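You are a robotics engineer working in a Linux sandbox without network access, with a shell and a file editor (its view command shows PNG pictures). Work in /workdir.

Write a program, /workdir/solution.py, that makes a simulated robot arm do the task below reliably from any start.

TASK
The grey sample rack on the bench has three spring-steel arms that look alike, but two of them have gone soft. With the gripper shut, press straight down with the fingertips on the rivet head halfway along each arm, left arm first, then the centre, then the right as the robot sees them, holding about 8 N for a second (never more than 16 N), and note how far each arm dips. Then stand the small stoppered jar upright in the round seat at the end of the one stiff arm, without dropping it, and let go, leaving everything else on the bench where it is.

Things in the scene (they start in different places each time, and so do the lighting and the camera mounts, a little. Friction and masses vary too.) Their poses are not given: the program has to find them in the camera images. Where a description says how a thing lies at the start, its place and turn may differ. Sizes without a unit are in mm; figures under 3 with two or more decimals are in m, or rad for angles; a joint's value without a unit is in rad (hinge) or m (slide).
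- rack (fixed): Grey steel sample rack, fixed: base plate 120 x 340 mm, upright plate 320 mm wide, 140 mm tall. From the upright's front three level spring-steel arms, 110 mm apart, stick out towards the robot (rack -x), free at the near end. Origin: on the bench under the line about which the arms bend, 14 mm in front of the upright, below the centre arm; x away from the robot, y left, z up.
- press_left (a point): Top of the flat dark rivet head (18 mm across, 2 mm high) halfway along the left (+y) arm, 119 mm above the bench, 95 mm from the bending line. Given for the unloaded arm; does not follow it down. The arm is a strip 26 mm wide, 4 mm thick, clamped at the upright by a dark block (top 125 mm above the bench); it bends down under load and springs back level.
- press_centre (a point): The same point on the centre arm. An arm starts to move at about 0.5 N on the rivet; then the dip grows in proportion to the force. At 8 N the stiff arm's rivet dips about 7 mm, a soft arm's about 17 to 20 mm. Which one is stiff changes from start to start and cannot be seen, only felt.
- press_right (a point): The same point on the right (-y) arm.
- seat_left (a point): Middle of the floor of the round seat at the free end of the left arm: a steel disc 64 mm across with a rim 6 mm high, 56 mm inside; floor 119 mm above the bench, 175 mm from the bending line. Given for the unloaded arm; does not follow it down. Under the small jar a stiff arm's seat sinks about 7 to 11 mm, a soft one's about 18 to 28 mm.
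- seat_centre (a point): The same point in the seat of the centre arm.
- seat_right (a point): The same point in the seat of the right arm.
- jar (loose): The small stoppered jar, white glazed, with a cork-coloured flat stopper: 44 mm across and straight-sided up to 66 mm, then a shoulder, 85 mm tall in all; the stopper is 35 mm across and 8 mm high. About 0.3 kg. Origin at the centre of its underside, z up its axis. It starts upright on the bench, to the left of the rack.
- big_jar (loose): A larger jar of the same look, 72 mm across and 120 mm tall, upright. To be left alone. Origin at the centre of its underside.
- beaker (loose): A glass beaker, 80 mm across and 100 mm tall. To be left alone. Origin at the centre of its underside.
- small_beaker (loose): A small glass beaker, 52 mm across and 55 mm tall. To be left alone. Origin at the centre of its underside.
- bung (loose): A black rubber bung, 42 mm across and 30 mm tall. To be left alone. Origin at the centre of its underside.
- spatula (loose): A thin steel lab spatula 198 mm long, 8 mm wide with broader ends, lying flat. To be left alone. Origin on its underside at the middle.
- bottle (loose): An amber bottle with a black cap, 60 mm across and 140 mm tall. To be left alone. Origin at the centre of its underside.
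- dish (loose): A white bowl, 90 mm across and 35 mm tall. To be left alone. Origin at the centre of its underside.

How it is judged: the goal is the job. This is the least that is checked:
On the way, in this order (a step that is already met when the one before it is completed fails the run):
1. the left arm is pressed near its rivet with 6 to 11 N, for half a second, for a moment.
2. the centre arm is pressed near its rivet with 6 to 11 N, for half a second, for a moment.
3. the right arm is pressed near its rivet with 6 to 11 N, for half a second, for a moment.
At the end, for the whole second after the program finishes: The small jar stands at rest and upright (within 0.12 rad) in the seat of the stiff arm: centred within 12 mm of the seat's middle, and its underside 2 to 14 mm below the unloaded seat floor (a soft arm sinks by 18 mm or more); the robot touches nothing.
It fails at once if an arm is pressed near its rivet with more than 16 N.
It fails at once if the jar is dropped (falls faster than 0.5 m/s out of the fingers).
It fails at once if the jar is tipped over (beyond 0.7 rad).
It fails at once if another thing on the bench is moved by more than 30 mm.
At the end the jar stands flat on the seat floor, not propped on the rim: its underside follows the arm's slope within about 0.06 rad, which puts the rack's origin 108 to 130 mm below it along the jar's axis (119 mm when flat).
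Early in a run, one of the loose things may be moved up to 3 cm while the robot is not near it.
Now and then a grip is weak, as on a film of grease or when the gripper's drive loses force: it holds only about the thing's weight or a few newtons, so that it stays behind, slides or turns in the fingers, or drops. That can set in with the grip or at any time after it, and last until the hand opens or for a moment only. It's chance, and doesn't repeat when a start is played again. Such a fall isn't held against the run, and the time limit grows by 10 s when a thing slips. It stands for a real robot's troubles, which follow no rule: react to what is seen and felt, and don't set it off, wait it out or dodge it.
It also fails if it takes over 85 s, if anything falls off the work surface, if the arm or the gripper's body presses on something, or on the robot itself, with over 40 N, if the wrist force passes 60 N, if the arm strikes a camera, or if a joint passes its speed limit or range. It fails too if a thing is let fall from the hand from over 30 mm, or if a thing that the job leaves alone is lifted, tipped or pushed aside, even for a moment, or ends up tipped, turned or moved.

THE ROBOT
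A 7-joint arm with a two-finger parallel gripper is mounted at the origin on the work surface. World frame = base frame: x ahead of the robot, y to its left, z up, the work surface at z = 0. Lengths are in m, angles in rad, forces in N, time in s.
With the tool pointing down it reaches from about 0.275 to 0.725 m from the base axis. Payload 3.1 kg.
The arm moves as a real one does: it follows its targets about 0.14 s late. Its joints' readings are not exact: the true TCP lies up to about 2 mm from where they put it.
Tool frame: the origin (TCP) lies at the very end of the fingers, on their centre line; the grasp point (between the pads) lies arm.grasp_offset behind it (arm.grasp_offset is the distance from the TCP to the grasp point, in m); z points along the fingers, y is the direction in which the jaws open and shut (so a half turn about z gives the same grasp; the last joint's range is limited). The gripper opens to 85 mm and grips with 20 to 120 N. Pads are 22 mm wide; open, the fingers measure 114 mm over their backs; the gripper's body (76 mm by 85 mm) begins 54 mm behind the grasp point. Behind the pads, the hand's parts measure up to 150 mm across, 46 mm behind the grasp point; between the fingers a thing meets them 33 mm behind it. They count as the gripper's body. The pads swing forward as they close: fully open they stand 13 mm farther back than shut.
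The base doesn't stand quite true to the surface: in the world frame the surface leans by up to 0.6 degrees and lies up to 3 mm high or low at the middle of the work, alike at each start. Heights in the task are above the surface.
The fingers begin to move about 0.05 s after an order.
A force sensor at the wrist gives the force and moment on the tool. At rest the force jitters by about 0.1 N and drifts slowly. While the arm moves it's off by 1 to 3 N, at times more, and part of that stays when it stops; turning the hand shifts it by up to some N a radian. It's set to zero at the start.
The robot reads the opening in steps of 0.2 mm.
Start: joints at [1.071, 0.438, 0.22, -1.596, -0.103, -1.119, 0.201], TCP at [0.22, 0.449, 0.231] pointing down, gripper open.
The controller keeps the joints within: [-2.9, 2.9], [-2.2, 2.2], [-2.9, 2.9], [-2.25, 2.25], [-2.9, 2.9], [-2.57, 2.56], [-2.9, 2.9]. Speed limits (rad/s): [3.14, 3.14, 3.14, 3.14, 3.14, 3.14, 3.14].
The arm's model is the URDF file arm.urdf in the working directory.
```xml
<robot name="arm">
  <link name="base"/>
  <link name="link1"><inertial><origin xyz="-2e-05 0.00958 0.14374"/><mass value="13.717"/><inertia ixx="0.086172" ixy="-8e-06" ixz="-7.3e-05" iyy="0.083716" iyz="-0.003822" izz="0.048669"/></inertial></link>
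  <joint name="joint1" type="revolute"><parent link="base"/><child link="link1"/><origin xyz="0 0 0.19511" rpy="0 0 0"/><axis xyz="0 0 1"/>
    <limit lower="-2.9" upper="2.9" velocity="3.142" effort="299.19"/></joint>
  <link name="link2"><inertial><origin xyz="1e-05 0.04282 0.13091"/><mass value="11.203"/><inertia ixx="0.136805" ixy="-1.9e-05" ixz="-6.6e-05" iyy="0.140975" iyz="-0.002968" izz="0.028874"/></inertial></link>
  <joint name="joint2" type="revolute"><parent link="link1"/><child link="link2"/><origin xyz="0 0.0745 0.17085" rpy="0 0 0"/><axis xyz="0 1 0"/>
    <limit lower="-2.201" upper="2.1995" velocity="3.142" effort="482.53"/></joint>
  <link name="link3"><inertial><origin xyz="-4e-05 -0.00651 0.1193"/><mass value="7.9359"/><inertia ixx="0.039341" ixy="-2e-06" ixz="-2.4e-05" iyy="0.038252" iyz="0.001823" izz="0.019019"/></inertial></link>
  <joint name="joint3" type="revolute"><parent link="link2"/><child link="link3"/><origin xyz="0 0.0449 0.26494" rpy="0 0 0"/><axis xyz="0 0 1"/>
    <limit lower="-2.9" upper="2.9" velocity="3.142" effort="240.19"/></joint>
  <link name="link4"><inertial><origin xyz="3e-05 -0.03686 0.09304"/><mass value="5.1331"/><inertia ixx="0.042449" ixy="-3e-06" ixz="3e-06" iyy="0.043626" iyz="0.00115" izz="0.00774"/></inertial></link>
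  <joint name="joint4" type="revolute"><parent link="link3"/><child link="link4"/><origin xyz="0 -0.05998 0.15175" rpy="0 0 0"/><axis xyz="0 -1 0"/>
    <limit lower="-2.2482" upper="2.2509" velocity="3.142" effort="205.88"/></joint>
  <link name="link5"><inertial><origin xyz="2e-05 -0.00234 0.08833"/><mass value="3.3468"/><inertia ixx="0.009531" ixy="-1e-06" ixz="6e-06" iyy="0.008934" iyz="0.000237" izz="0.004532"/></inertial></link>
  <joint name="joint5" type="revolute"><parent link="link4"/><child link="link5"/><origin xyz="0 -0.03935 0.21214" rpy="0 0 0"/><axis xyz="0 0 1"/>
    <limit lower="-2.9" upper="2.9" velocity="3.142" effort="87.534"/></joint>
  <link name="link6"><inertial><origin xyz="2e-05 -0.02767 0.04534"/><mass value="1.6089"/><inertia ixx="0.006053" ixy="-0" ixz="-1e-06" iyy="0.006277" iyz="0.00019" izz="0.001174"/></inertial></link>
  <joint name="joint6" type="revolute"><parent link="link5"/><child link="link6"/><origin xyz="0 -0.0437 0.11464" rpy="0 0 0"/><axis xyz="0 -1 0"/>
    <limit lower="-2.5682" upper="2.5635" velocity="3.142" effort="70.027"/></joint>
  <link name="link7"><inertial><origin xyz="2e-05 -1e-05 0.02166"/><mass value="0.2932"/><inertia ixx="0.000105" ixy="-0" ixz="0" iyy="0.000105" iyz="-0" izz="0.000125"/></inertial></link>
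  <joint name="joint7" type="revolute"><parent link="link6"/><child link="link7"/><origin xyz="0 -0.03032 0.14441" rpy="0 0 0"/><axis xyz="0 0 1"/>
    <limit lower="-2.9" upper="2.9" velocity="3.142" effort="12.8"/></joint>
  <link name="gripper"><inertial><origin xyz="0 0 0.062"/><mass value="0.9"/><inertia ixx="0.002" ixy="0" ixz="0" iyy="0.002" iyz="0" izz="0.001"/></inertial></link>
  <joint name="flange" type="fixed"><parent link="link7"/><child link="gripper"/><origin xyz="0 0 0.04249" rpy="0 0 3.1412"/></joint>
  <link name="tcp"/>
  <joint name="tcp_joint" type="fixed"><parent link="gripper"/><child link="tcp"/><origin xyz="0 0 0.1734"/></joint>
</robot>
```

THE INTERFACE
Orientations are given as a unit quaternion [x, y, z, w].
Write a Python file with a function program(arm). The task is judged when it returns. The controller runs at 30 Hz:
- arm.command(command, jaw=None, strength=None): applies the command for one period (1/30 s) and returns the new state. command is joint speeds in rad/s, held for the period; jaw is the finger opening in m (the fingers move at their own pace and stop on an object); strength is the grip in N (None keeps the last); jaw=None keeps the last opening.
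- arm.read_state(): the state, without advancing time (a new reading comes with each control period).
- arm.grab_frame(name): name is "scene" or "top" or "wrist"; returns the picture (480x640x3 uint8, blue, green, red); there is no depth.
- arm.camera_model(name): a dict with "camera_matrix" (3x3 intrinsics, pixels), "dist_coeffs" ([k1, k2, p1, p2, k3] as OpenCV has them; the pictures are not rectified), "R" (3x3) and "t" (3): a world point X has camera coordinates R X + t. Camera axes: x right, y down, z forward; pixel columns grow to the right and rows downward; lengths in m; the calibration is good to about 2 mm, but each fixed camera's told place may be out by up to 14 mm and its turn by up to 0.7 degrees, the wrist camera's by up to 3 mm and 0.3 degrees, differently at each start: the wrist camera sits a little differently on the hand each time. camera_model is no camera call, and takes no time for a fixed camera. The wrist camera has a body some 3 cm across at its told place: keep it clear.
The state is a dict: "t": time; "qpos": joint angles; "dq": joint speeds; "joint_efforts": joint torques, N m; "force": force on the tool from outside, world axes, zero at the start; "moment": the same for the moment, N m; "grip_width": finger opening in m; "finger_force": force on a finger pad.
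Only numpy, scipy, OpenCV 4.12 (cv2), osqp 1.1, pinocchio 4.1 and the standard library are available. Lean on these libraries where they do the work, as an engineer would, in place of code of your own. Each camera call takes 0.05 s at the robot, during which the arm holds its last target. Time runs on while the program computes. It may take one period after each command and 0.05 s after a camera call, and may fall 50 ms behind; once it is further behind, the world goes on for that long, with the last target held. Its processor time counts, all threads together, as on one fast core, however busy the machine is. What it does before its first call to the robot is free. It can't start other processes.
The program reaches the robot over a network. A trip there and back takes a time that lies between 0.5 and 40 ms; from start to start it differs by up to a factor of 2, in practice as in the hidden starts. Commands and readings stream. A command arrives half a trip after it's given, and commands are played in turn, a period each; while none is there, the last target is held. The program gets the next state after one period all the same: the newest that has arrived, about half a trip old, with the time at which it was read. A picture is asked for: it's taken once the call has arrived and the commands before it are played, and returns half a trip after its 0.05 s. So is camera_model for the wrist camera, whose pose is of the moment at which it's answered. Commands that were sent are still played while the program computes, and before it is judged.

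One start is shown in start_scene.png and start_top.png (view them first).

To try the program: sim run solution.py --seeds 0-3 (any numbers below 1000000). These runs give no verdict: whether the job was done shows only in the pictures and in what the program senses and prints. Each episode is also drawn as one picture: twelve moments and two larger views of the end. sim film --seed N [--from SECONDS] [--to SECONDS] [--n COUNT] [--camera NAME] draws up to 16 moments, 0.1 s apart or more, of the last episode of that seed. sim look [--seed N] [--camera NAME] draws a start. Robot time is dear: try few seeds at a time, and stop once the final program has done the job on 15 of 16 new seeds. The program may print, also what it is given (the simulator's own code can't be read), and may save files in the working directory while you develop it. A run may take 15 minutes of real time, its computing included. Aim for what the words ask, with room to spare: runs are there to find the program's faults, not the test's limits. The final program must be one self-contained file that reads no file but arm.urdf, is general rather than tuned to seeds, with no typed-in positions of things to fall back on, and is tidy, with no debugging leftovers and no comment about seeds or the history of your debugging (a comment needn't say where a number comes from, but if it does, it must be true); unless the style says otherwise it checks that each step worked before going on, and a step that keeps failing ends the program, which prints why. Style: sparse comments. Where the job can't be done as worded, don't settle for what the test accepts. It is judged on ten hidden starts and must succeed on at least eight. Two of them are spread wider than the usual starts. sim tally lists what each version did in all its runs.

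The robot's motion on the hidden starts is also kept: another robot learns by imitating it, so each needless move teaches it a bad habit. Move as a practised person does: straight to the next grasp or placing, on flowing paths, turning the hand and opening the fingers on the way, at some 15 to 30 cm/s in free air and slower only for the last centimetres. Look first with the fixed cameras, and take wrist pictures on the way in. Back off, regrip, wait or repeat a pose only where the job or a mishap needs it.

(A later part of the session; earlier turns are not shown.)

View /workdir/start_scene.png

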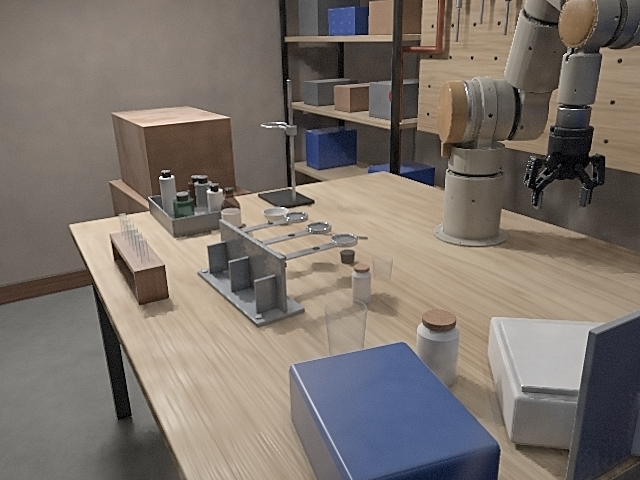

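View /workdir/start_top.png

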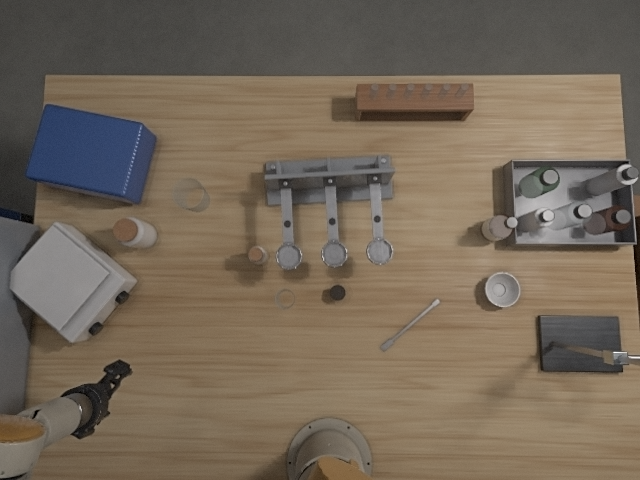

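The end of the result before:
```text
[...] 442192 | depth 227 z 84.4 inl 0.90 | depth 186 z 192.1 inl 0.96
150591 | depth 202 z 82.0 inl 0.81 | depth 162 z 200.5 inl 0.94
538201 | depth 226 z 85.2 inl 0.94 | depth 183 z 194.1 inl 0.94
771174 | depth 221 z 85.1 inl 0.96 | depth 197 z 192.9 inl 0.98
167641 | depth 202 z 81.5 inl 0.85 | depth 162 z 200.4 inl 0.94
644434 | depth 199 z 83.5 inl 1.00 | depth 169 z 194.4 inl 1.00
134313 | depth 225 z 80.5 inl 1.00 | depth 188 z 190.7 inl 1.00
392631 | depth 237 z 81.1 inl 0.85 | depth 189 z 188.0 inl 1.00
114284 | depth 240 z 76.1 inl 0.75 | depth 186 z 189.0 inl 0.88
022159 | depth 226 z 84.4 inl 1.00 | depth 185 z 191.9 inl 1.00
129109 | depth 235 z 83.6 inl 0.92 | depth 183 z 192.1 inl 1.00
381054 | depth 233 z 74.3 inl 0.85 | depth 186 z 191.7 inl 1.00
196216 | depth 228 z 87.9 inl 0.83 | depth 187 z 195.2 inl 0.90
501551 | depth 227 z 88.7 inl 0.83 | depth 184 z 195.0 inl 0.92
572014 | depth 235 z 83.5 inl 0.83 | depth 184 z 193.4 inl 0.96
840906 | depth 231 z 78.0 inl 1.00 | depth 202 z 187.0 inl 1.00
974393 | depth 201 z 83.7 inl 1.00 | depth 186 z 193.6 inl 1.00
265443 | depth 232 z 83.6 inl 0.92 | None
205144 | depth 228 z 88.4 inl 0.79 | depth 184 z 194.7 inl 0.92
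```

```bash
cd /workdir && md5sum solution.py && sim run solution.py --seeds 1000-1003
```

```text
c54631e2e2c9ad822a35325d085e2dd3  solution.py
seed 1000: ran (21.67 s, 0.2 s of it while the program computed)
  peaks (forces smoothed over 0.04 s; joint_speed as a share of its limit): {'wrist_N': 10.43, 'joint_speed': 0.18}
  printed:
    The left arm dips 15.3 mm at 8.0 N.
    The centre arm dips 17.3 mm at 7.9 N.
    The right arm dips 7.1 mm at 8.0 N.
    The right arm is the stiff one.
    The jar stands in its seat.
seed 1001: ran (22.62 s, 0.24 s of it while the program computed)
  peaks (forces smoothed over 0.04 s; joint_speed as a share of its limit): {'wrist_N': 9.97, 'joint_speed': 0.24}
  printed:
    The left arm dips 17.0 mm at 7.9 N.
    The centre arm dips 15.2 mm at 8.0 N.
    The right arm dips 7.1 mm at 8.0 N.
    The right arm is the stiff one.
    The jar stands in its seat.
seed 1002: ran (19.77 s, 0.23 s of it while the program computed)
  peaks (forces smoothed over 0.04 s; joint_speed as a share of its limit): {'wrist_N': 12.08, 'joint_speed': 0.19}
  printed:
    The left arm dips 15.1 mm at 8.0 N.
    The centre arm dips 7.1 mm at 8.0 N.
    The right arm dips 17.3 mm at 7.9 N.
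    The centre arm is the stiff one.
    The jar stands in its seat.
seed 1003: ran (22.34 s, 0.2 s of it while the program computed)
  peaks (forces smoothed over 0.04 s; joint_speed as a share of its limit): {'wrist_N': 10.45, 'joint_speed': 0.18}
  printed:
    The left arm dips 16.9 mm at 7.9 N.
    The centre arm dips 7.1 mm at 8.0 N.
    The right arm dips 14.9 mm at 8.0 N.
    The centre arm is the stiff one.
    The jar stands in its seat.
seed 1000 drawn, picture: /workdir/pics/film_49_1000.png
seed 1001 drawn, picture: /workdir/pics/film_49_1001.png
seed 1002 drawn, picture: /workdir/pics/film_49_1002.png
seed 1003 drawn, picture: /workdir/pics/film_49_1003.png
4 run
```

View /workdir/pics/film_49_1001.png

```bash
cd /workdir && python -c "
import cv2; print(cv2.imread('pics/film_49_1001.png').shape)"; sim run solution.py --seeds 1004-1007
```

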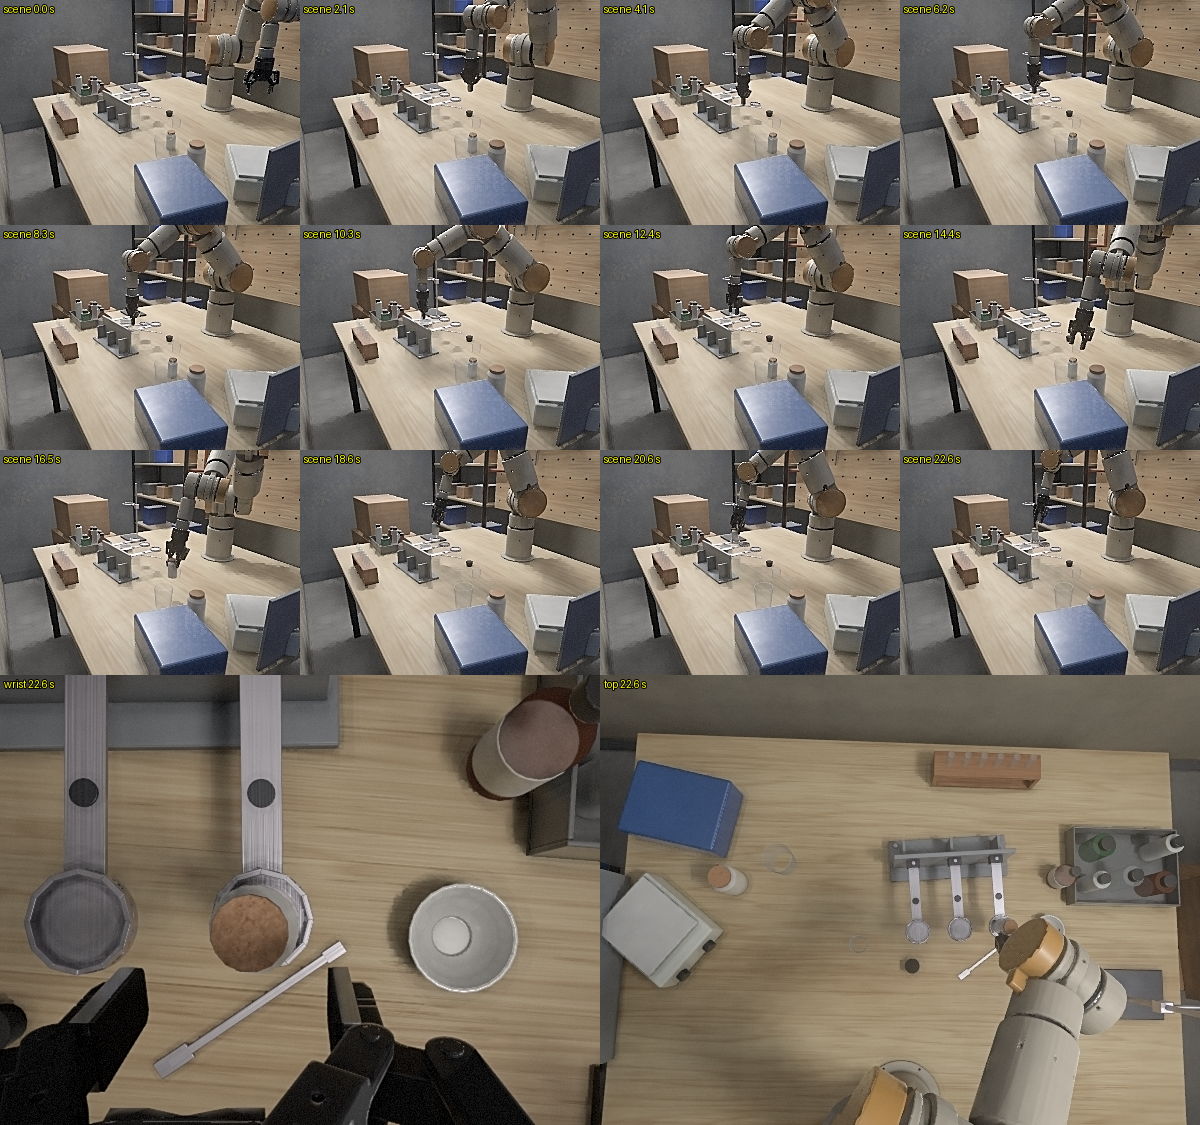

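```text
(1125, 1200, 3)
seed 1004: ran (21.52 s, 0.21 s of it while the program computed)
  peaks (forces smoothed over 0.04 s; joint_speed as a share of its limit): {'wrist_N': 10.46, 'joint_speed': 0.18}
  printed:
    The left arm dips 7.0 mm at 8.0 N.
    The centre arm dips 17.6 mm at 8.0 N.
    The right arm dips 15.4 mm at 7.9 N.
    The left arm is the stiff one.
    The jar stands in its seat.
seed 1005: ran (20.14 s, 0.17 s of it while the program computed)
  peaks (forces smoothed over 0.04 s; joint_speed as a share of its limit): {'wrist_N': 10.32, 'joint_speed': 0.17}
  printed:
    The left arm dips 16.6 mm at 7.9 N.
    The centre arm dips 15.8 mm at 8.0 N.
    The right arm dips 7.1 mm at 8.0 N.
    The right arm is the stiff one.
    The jar stands in its seat.
seed 1006: ran (19.62 s, 0.13 s of it while the program computed)
  peaks (forces smoothed over 0.04 s; joint_speed as a share of its limit): {'wrist_N': 13.16, 'joint_speed': 0.19}
  printed:
    The left arm dips 15.6 mm at 8.0 N.
    The centre arm dips 7.2 mm at 8.0 N.
    The right arm dips 17.7 mm at 8.0 N.
    The centre arm is the stiff one.
    The jar stands in its seat.
seed 1007: ran (19.03 s, 0.23 s of it while the program computed)
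  peaks (forces smoothed over 0.04 s; joint_speed as a share of its limit): {'wrist_N': 11.39, 'joint_speed': 0.23}
  printed:
    The left arm dips 7.1 mm at 8.0 N.
    The centre arm dips 17.5 mm at 8.0 N.
    The right arm dips 15.6 mm at 8.0 N.
    The left arm is the stiff one.
    The jar stands in its seat.
seed 1004 drawn, picture: /workdir/pics/film_53_1004.png
seed 1005 drawn, picture: /workdir/pics/film_53_1005.png
seed 1006 drawn, picture: /workdir/pics/film_53_1006.png
seed 1007 drawn, picture: /workdir/pics/film_53_1007.png
4 run
```

```bash
cd /workdir && sim run solution.py --seeds 1008-1011
```

```text
seed 1008: ran (20.73 s, 0.16 s of it while the program computed)
  peaks (forces smoothed over 0.04 s; joint_speed as a share of its limit): {'wrist_N': 10.67, 'joint_speed': 0.19}
  printed:
    The left arm dips 7.0 mm at 8.0 N.
    The centre arm dips 15.5 mm at 8.0 N.
    The right arm dips 16.9 mm at 8.0 N.
    The left arm is the stiff one.
    The jar stands in its seat.
seed 1009: ran (20.14 s, 0.2 s of it while the program computed)
  peaks (forces smoothed over 0.04 s; joint_speed as a share of its limit): {'wrist_N': 13.4, 'joint_speed': 0.19}
  printed:
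    The left arm dips 16.9 mm at 7.9 N.
    The centre arm dips 7.1 mm at 8.0 N.
    The right arm dips 15.5 mm at 7.9 N.
    The centre arm is the stiff one.
    The jar stands in its seat.
seed 1010: ran (24.43 s, 0.24 s of it while the program computed)
  peaks (forces smoothed over 0.04 s; joint_speed as a share of its limit): {'wrist_N': 9.94, 'joint_speed': 0.35}
  printed:
    The left arm dips 7.0 mm at 8.0 N.
    The centre arm dips 17.8 mm at 8.0 N.
    The right arm dips 15.5 mm at 7.9 N.
    The left arm is the stiff one.
    At 14.6 s the grip went weak.
    The jar stands in its seat.
seed 1011: ran (21.77 s, 0.2 s of it while the program computed)
  peaks (forces smoothed over 0.04 s; joint_speed as a share of its limit): {'wrist_N': 10.72, 'joint_speed': 0.2}
  printed:
    The left arm dips 14.9 mm at 8.0 N.
    The centre arm dips 7.0 mm at 8.0 N.
    The right arm dips 16.9 mm at 8.0 N.
    The centre arm is the stiff one.
    The jar stands in its seat.
seed 1008 drawn, picture: /workdir/pics/film_57_1008.png
seed 1009 drawn, picture: /workdir/pics/film_57_1009.png
seed 1010 drawn, picture: /workdir/pics/film_57_1010.png
seed 1011 drawn, picture: /workdir/pics/film_57_1011.png
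4 run
```

```bash
cd /workdir && sim film --seed 1010 --from 13.2 --to 19.2 --n 16 --camera wrist
```

```bash
cd /workdir && sim run solution.py --seeds 1012-1015
```

```text
picture: /workdir/pics/part_1_1010.png
```

```text
seed 1012: ran (20.18 s, 0.2 s of it while the program computed)
  peaks (forces smoothed over 0.04 s; joint_speed as a share of its limit): {'wrist_N': 14.67, 'joint_speed': 0.21}
  printed:
    The left arm dips 16.8 mm at 8.0 N.
    The centre arm dips 16.1 mm at 8.0 N.
    The right arm dips 7.2 mm at 8.0 N.
    The right arm is the stiff one.
    The jar stands in its seat.
seed 1013: ran (23.69 s, 0.18 s of it while the program computed)
  peaks (forces smoothed over 0.04 s; joint_speed as a share of its limit): {'wrist_N': 10.38, 'joint_speed': 0.19}
  printed:
    The left arm dips 15.5 mm at 8.0 N.
    The centre arm dips 7.2 mm at 8.0 N.
    The right arm dips 16.7 mm at 7.9 N.
    The centre arm is the stiff one.
    At 15.1 s the grip went weak.
    The jar stands in its seat.
seed 1014: ran (19.14 s, 0.13 s of it while the program computed)
  peaks (forces smoothed over 0.04 s; joint_speed as a share of its limit): {'wrist_N': 12.25, 'joint_speed': 0.18}
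  printed:
    The left arm dips 7.1 mm at 8.0 N.
    The centre arm dips 15.7 mm at 8.0 N.
    The right arm dips 17.0 mm at 7.9 N.
    The left arm is the stiff one.
    The jar stands in its seat.
seed 1015: ran (20.03 s, 0.12 s of it while the program computed)
  peaks (forces smoothed over 0.04 s; joint_speed as a share of its limit): {'wrist_N': 13.3, 'joint_speed': 0.2}
  printed:
    The left arm dips 15.8 mm at 8.0 N.
    The centre arm dips 17.3 mm at 8.0 N.
    The right arm dips 7.2 mm at 8.0 N.
    The right arm is the stiff one.
    The jar stands in its seat.
seed 1012 drawn, picture: /workdir/pics/film_61_1012.png
seed 1013 drawn, picture: /workdir/pics/film_61_1013.png
seed 1014 drawn, picture: /workdir/pics/film_61_1014.png
seed 1015 drawn, picture: /workdir/pics/film_61_1015.png
4 run
```

View /workdir/pics/part_1_1010.png

```bash
cd /workdir && sim film --seed 1013 --from 13.8 --to 19.8 --n 16 --camera wrist; python - <<'E'
import cv2,glob,numpy as np
fs=[glob.glob(f'pics/film_*_{s}.png')[-1] for s in range(1000,1016)]
W=[];T=[]
for s,f in zip(range(1000,1016),fs):
    im=cv2.imread(f); w=im[675:,:600].copy(); cv2.putText(w,str(s),(400,40),0,1.2,(0,0,255),3); W.append(cv2.resize(w,(480,360),interpolation=cv2.INTER_AREA))
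    a,b=im[:225,:300],im[450:675,900:]; t=np.hstack([a[70:,50:],b[70:,50:]]); t=cv2.resize(t,None,fx=1.9,fy=1.9,interpolation=cv2.INTER_CUBIC); cv2.putText(t,str(s),(5,280),0,1,(0,0,255),2); T.append(t)
cv2.imwrite('ends.png',np.vstack([np.hstack(W[i:i+4]) for i in range(0,16,4)]))
cv2.imwrite('ba.png',np.vstack([np.hstack(T[i:i+2]) for i in range(0,16,2)]))
E
sim tally; md5sum solution.py
```

View /workdir/ends.png

View /workdir/ba.png

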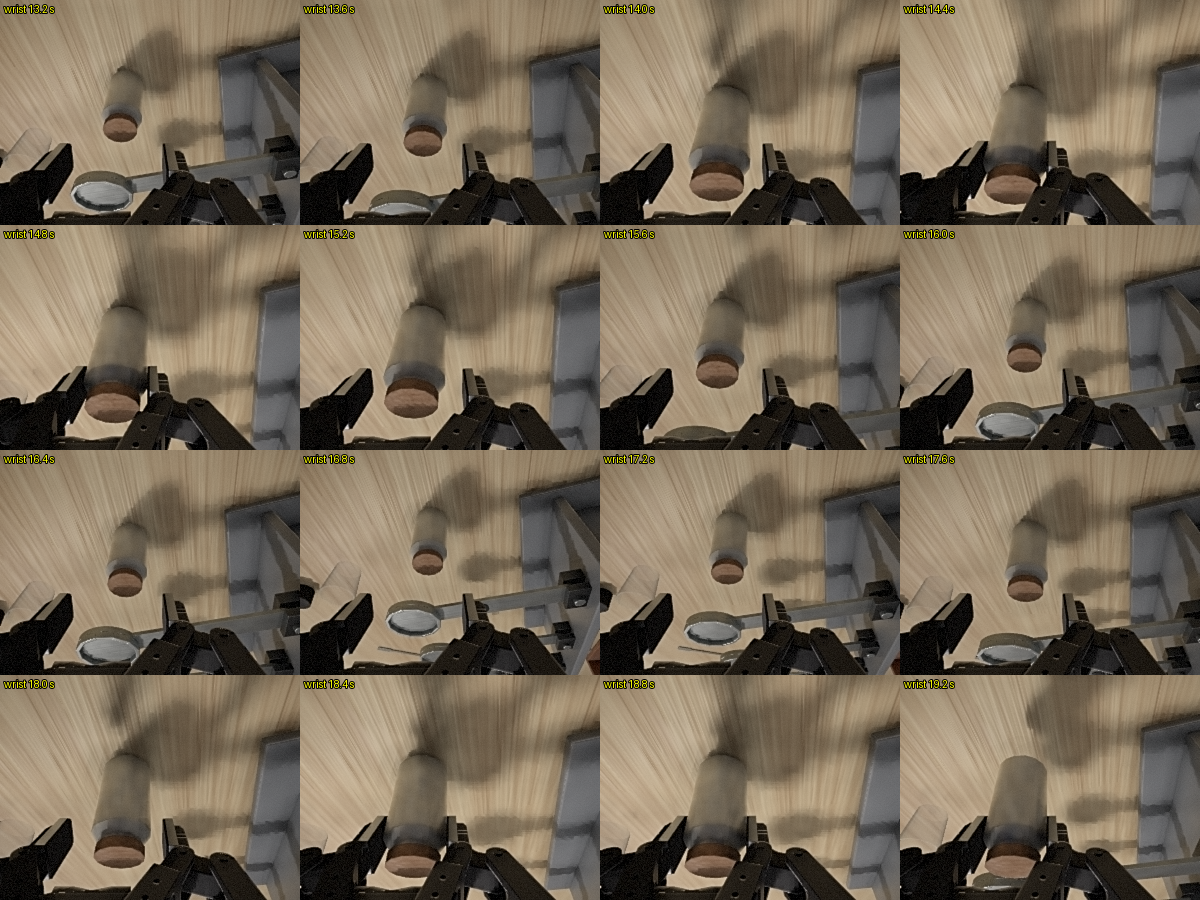

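```text
picture: /workdir/pics/part_2_1013.png
versions 1-4: 11 runs
version 5, dev/traced.py: 4 runs, on seeds 3-6; peak wrist force 10 N, highest fall 0 mm, largest shift of a thing to be left alone 0 mm
version 6, dev/traced.py: 2 runs, on seeds 3-4; peak wrist force 10 N, highest fall 0 mm, largest shift of a thing to be left alone 0 mm
version 7, dev/injected.py: 1 runs, on seeds 5; peak wrist force 11 N, highest fall 0 mm, largest shift of a thing to be left alone 0 mm
version 8, dev/injected.py: 1 runs, on seeds 6; peak wrist force 11 N, highest fall 71 mm, largest shift of a thing to be left alone 0 mm
version 9, dev/traced.py: 4 runs, on seeds 23,29,84,92; peak wrist force 13 N, highest fall 0 mm, largest shift of a thing to be left alone 0 mm
version 10, dev/traced.py: 4 runs, on seeds 58-59,63,84; peak wrist force 17 N, highest fall 0 mm, largest shift of a thing to be left alone 0 mm
version 11, dev/traced.py: 4 runs, on seeds 7,63,84,98; peak wrist force 11 N, highest fall 0 mm, largest shift of a thing to be left alone 0 mm
version 12, dev/traced.py: 8 runs, on seeds 200-207; peak wrist force 14 N, highest fall 0 mm, largest shift of a thing to be left alone 0 mm
version 13, dev/traced_84.py: 4 runs, on seeds 84,203,207,300; peak wrist force 13 N, highest fall 0 mm, largest shift of a thing to be left alone 0 mm
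version 14, dev/inj_b.py: 1 runs, on seeds 300; peak wrist force 12 N, highest fall 110 mm, largest shift of a thing to be left alone 0 mm
version 15, dev/inj_a.py: 1 runs, on seeds 207; peak wrist force 22 N, highest fall 0 mm, largest shift of a thing to be left alone 0 mm
version 16, solution.py as it stands: 16 runs, on seeds 1000-1015; peak wrist force 15 N, highest fall 0 mm, largest shift of a thing to be left alone 0 mm
c54631e2e2c9ad822a35325d085e2dd3  solution.py
```

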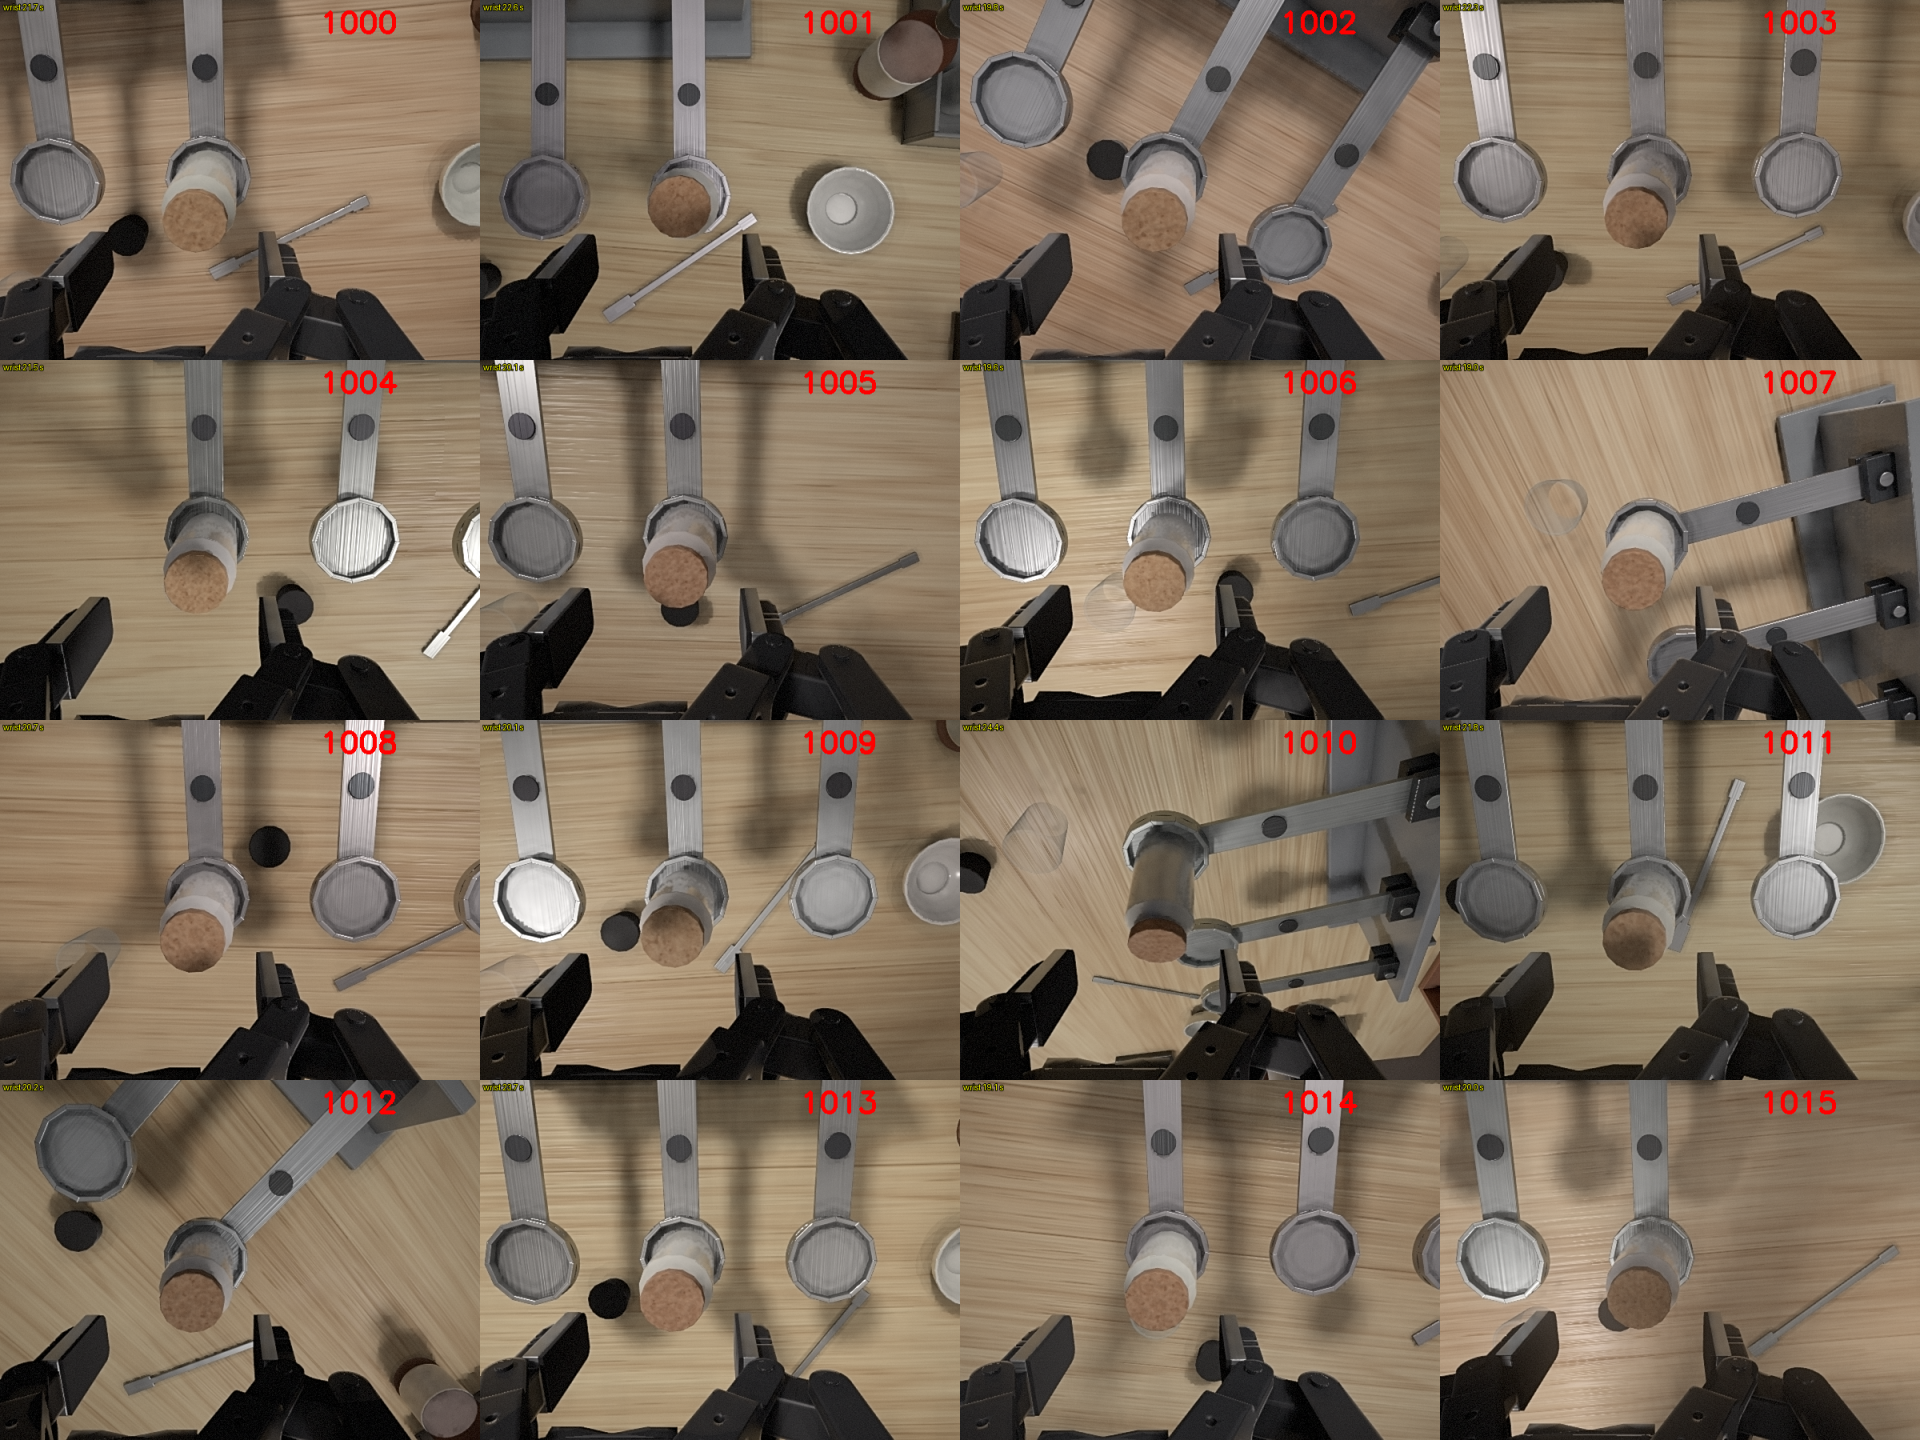

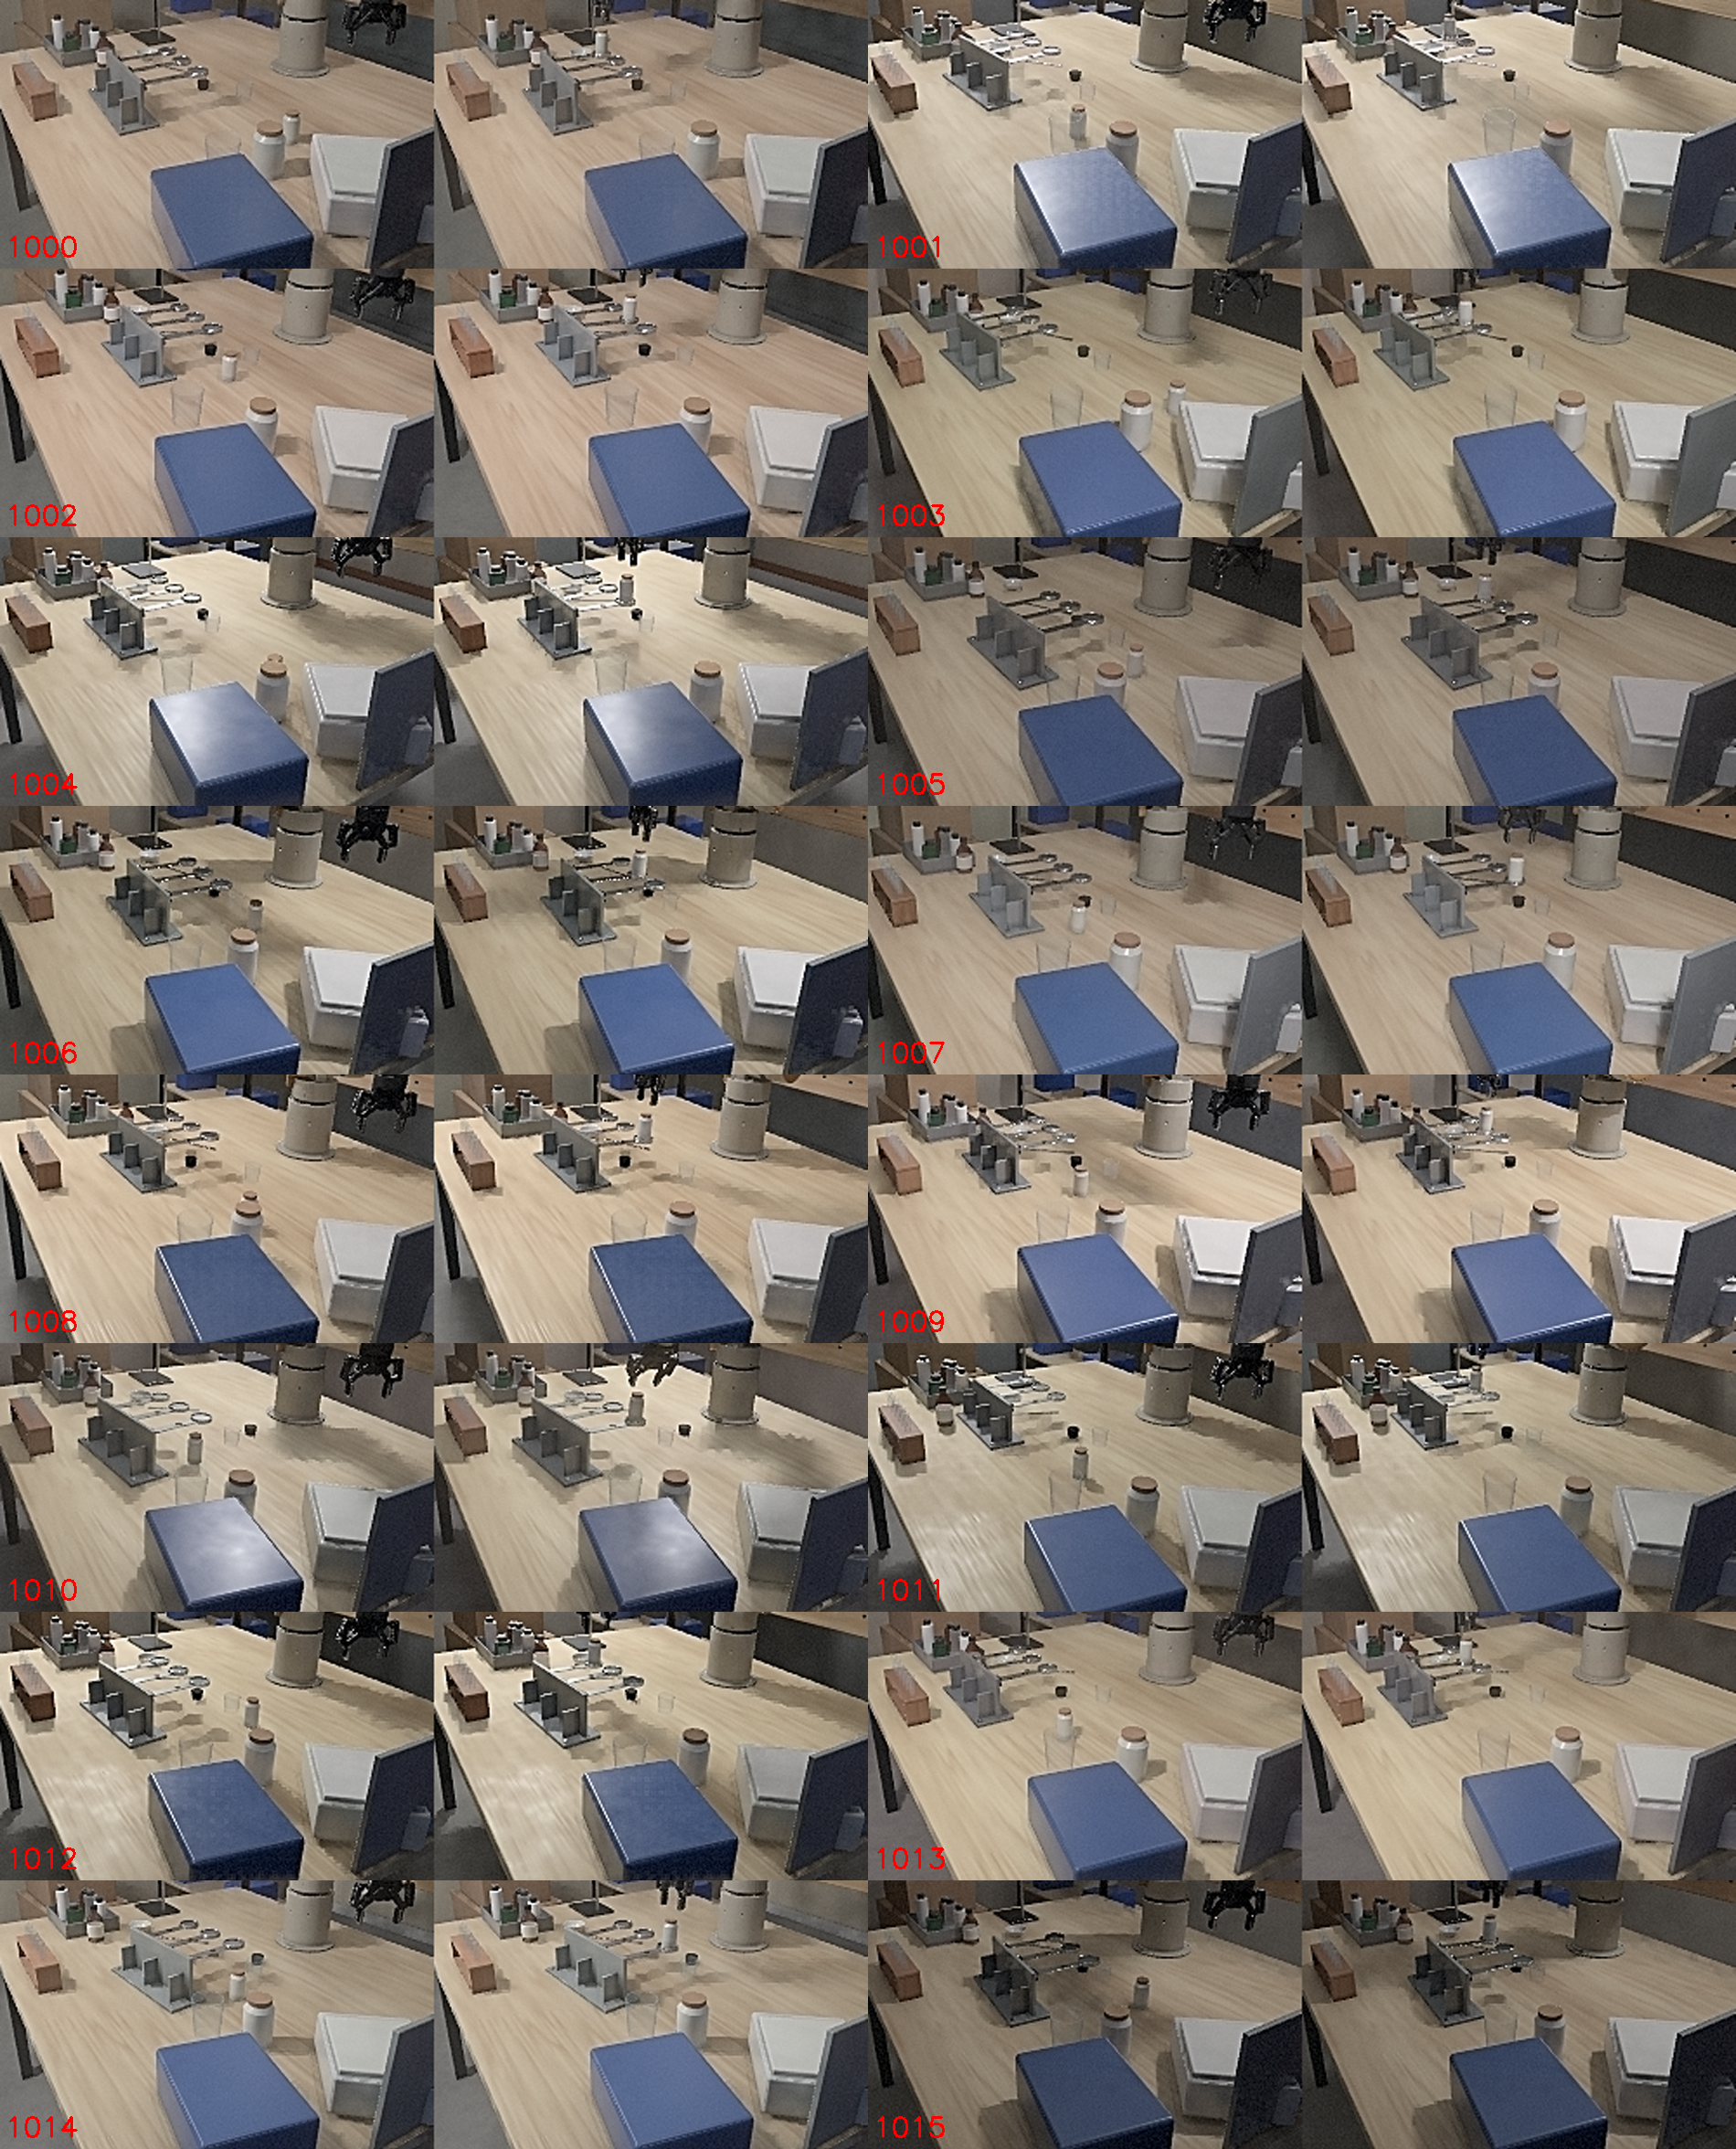

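View /workdir/pics/part_2_1013.png

```bash
cd /workdir && grep -n "#" solution.py | grep -v "# --"; grep -n "print(\|open(\|import \|urdf\|seed\|TODO" solution.py; wc -l solution.py
```

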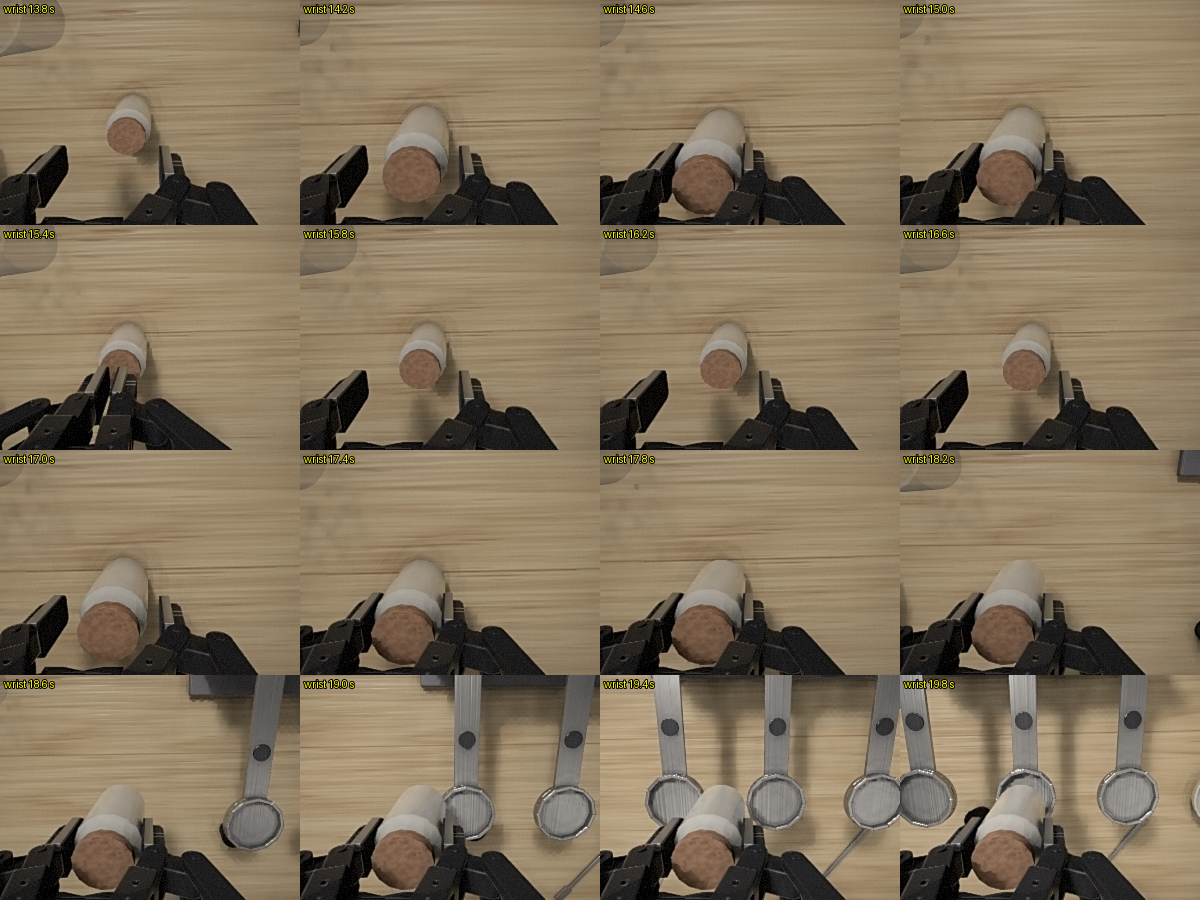

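```text
40:# Boxes (low corner, high corner) around the opened hand, in the tool frame.
42:    [[-0.011, -0.047, -0.045], [0.011, 0.047, 0.000]],   # fingertips
43:    [[-0.016, -0.062, -0.060], [0.016, 0.062, -0.040]],  # finger links
44:    [[-0.020, -0.075, -0.120], [0.020, 0.075, -0.055]],  # knuckles
45:    [[-0.038, -0.043, -0.175], [0.038, 0.043, -0.072]],  # body
46:    [[0.030, 0.003, -0.163], [0.095, 0.043, -0.123]],    # camera
47:    [[-0.050, -0.050, -0.300], [0.050, 0.050, -0.170]],  # flange
343:        # The small jar's stopper may show against the side of the big jar, so sides are masked only after it.
378:    # The hand hides the lower right of a stopper that is between the fingers.
384:    # Colour blur draws the edge of the cork a little inward.
459:        # The readings sit a little off the targets that the controller integrates from.
588:            # The jolt of the first touch spoils a fit over a short range.
596:        # The load felt now answers the height that was ordered a lag ago.
766:        # The tilting arm meets the fingertips at the rivet's inner edge.
999:            # Seat and jar now come from one picture, so the camera's mounting error cancels.
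2:import copy
3:from collections import deque
4:from dataclasses import dataclass
6:import cv2
7:import numpy as np
8:import pinocchio as pin
9:from scipy.optimize import least_squares
10:from scipy.spatial.distance import cdist
455:        self.model = pin.buildModelFromUrdf("arm.urdf")
664:        print(f"The {ARM_NAMES[self.stiff]} arm is the stiff one.")
677:                print(f"At {self.robot.state['t']:.1f} s {mishap}.")
682:        print("The jar stands in its seat.")
796:        print(f"The {ARM_NAMES[index]} arm dips {press.dip * 1000:.1f} mm at {press.load:.1f} N.")
960:            print(f"At {robot.state['t']:.1f} s the jar slid in the fingers; carrying on with it.")
1009:            print(f"At {robot.state['t']:.1f} s the jar is off the middle of the seat; setting it right.")
1109:        print(f"Stopped: {failure}.")
1109 solution.py
```

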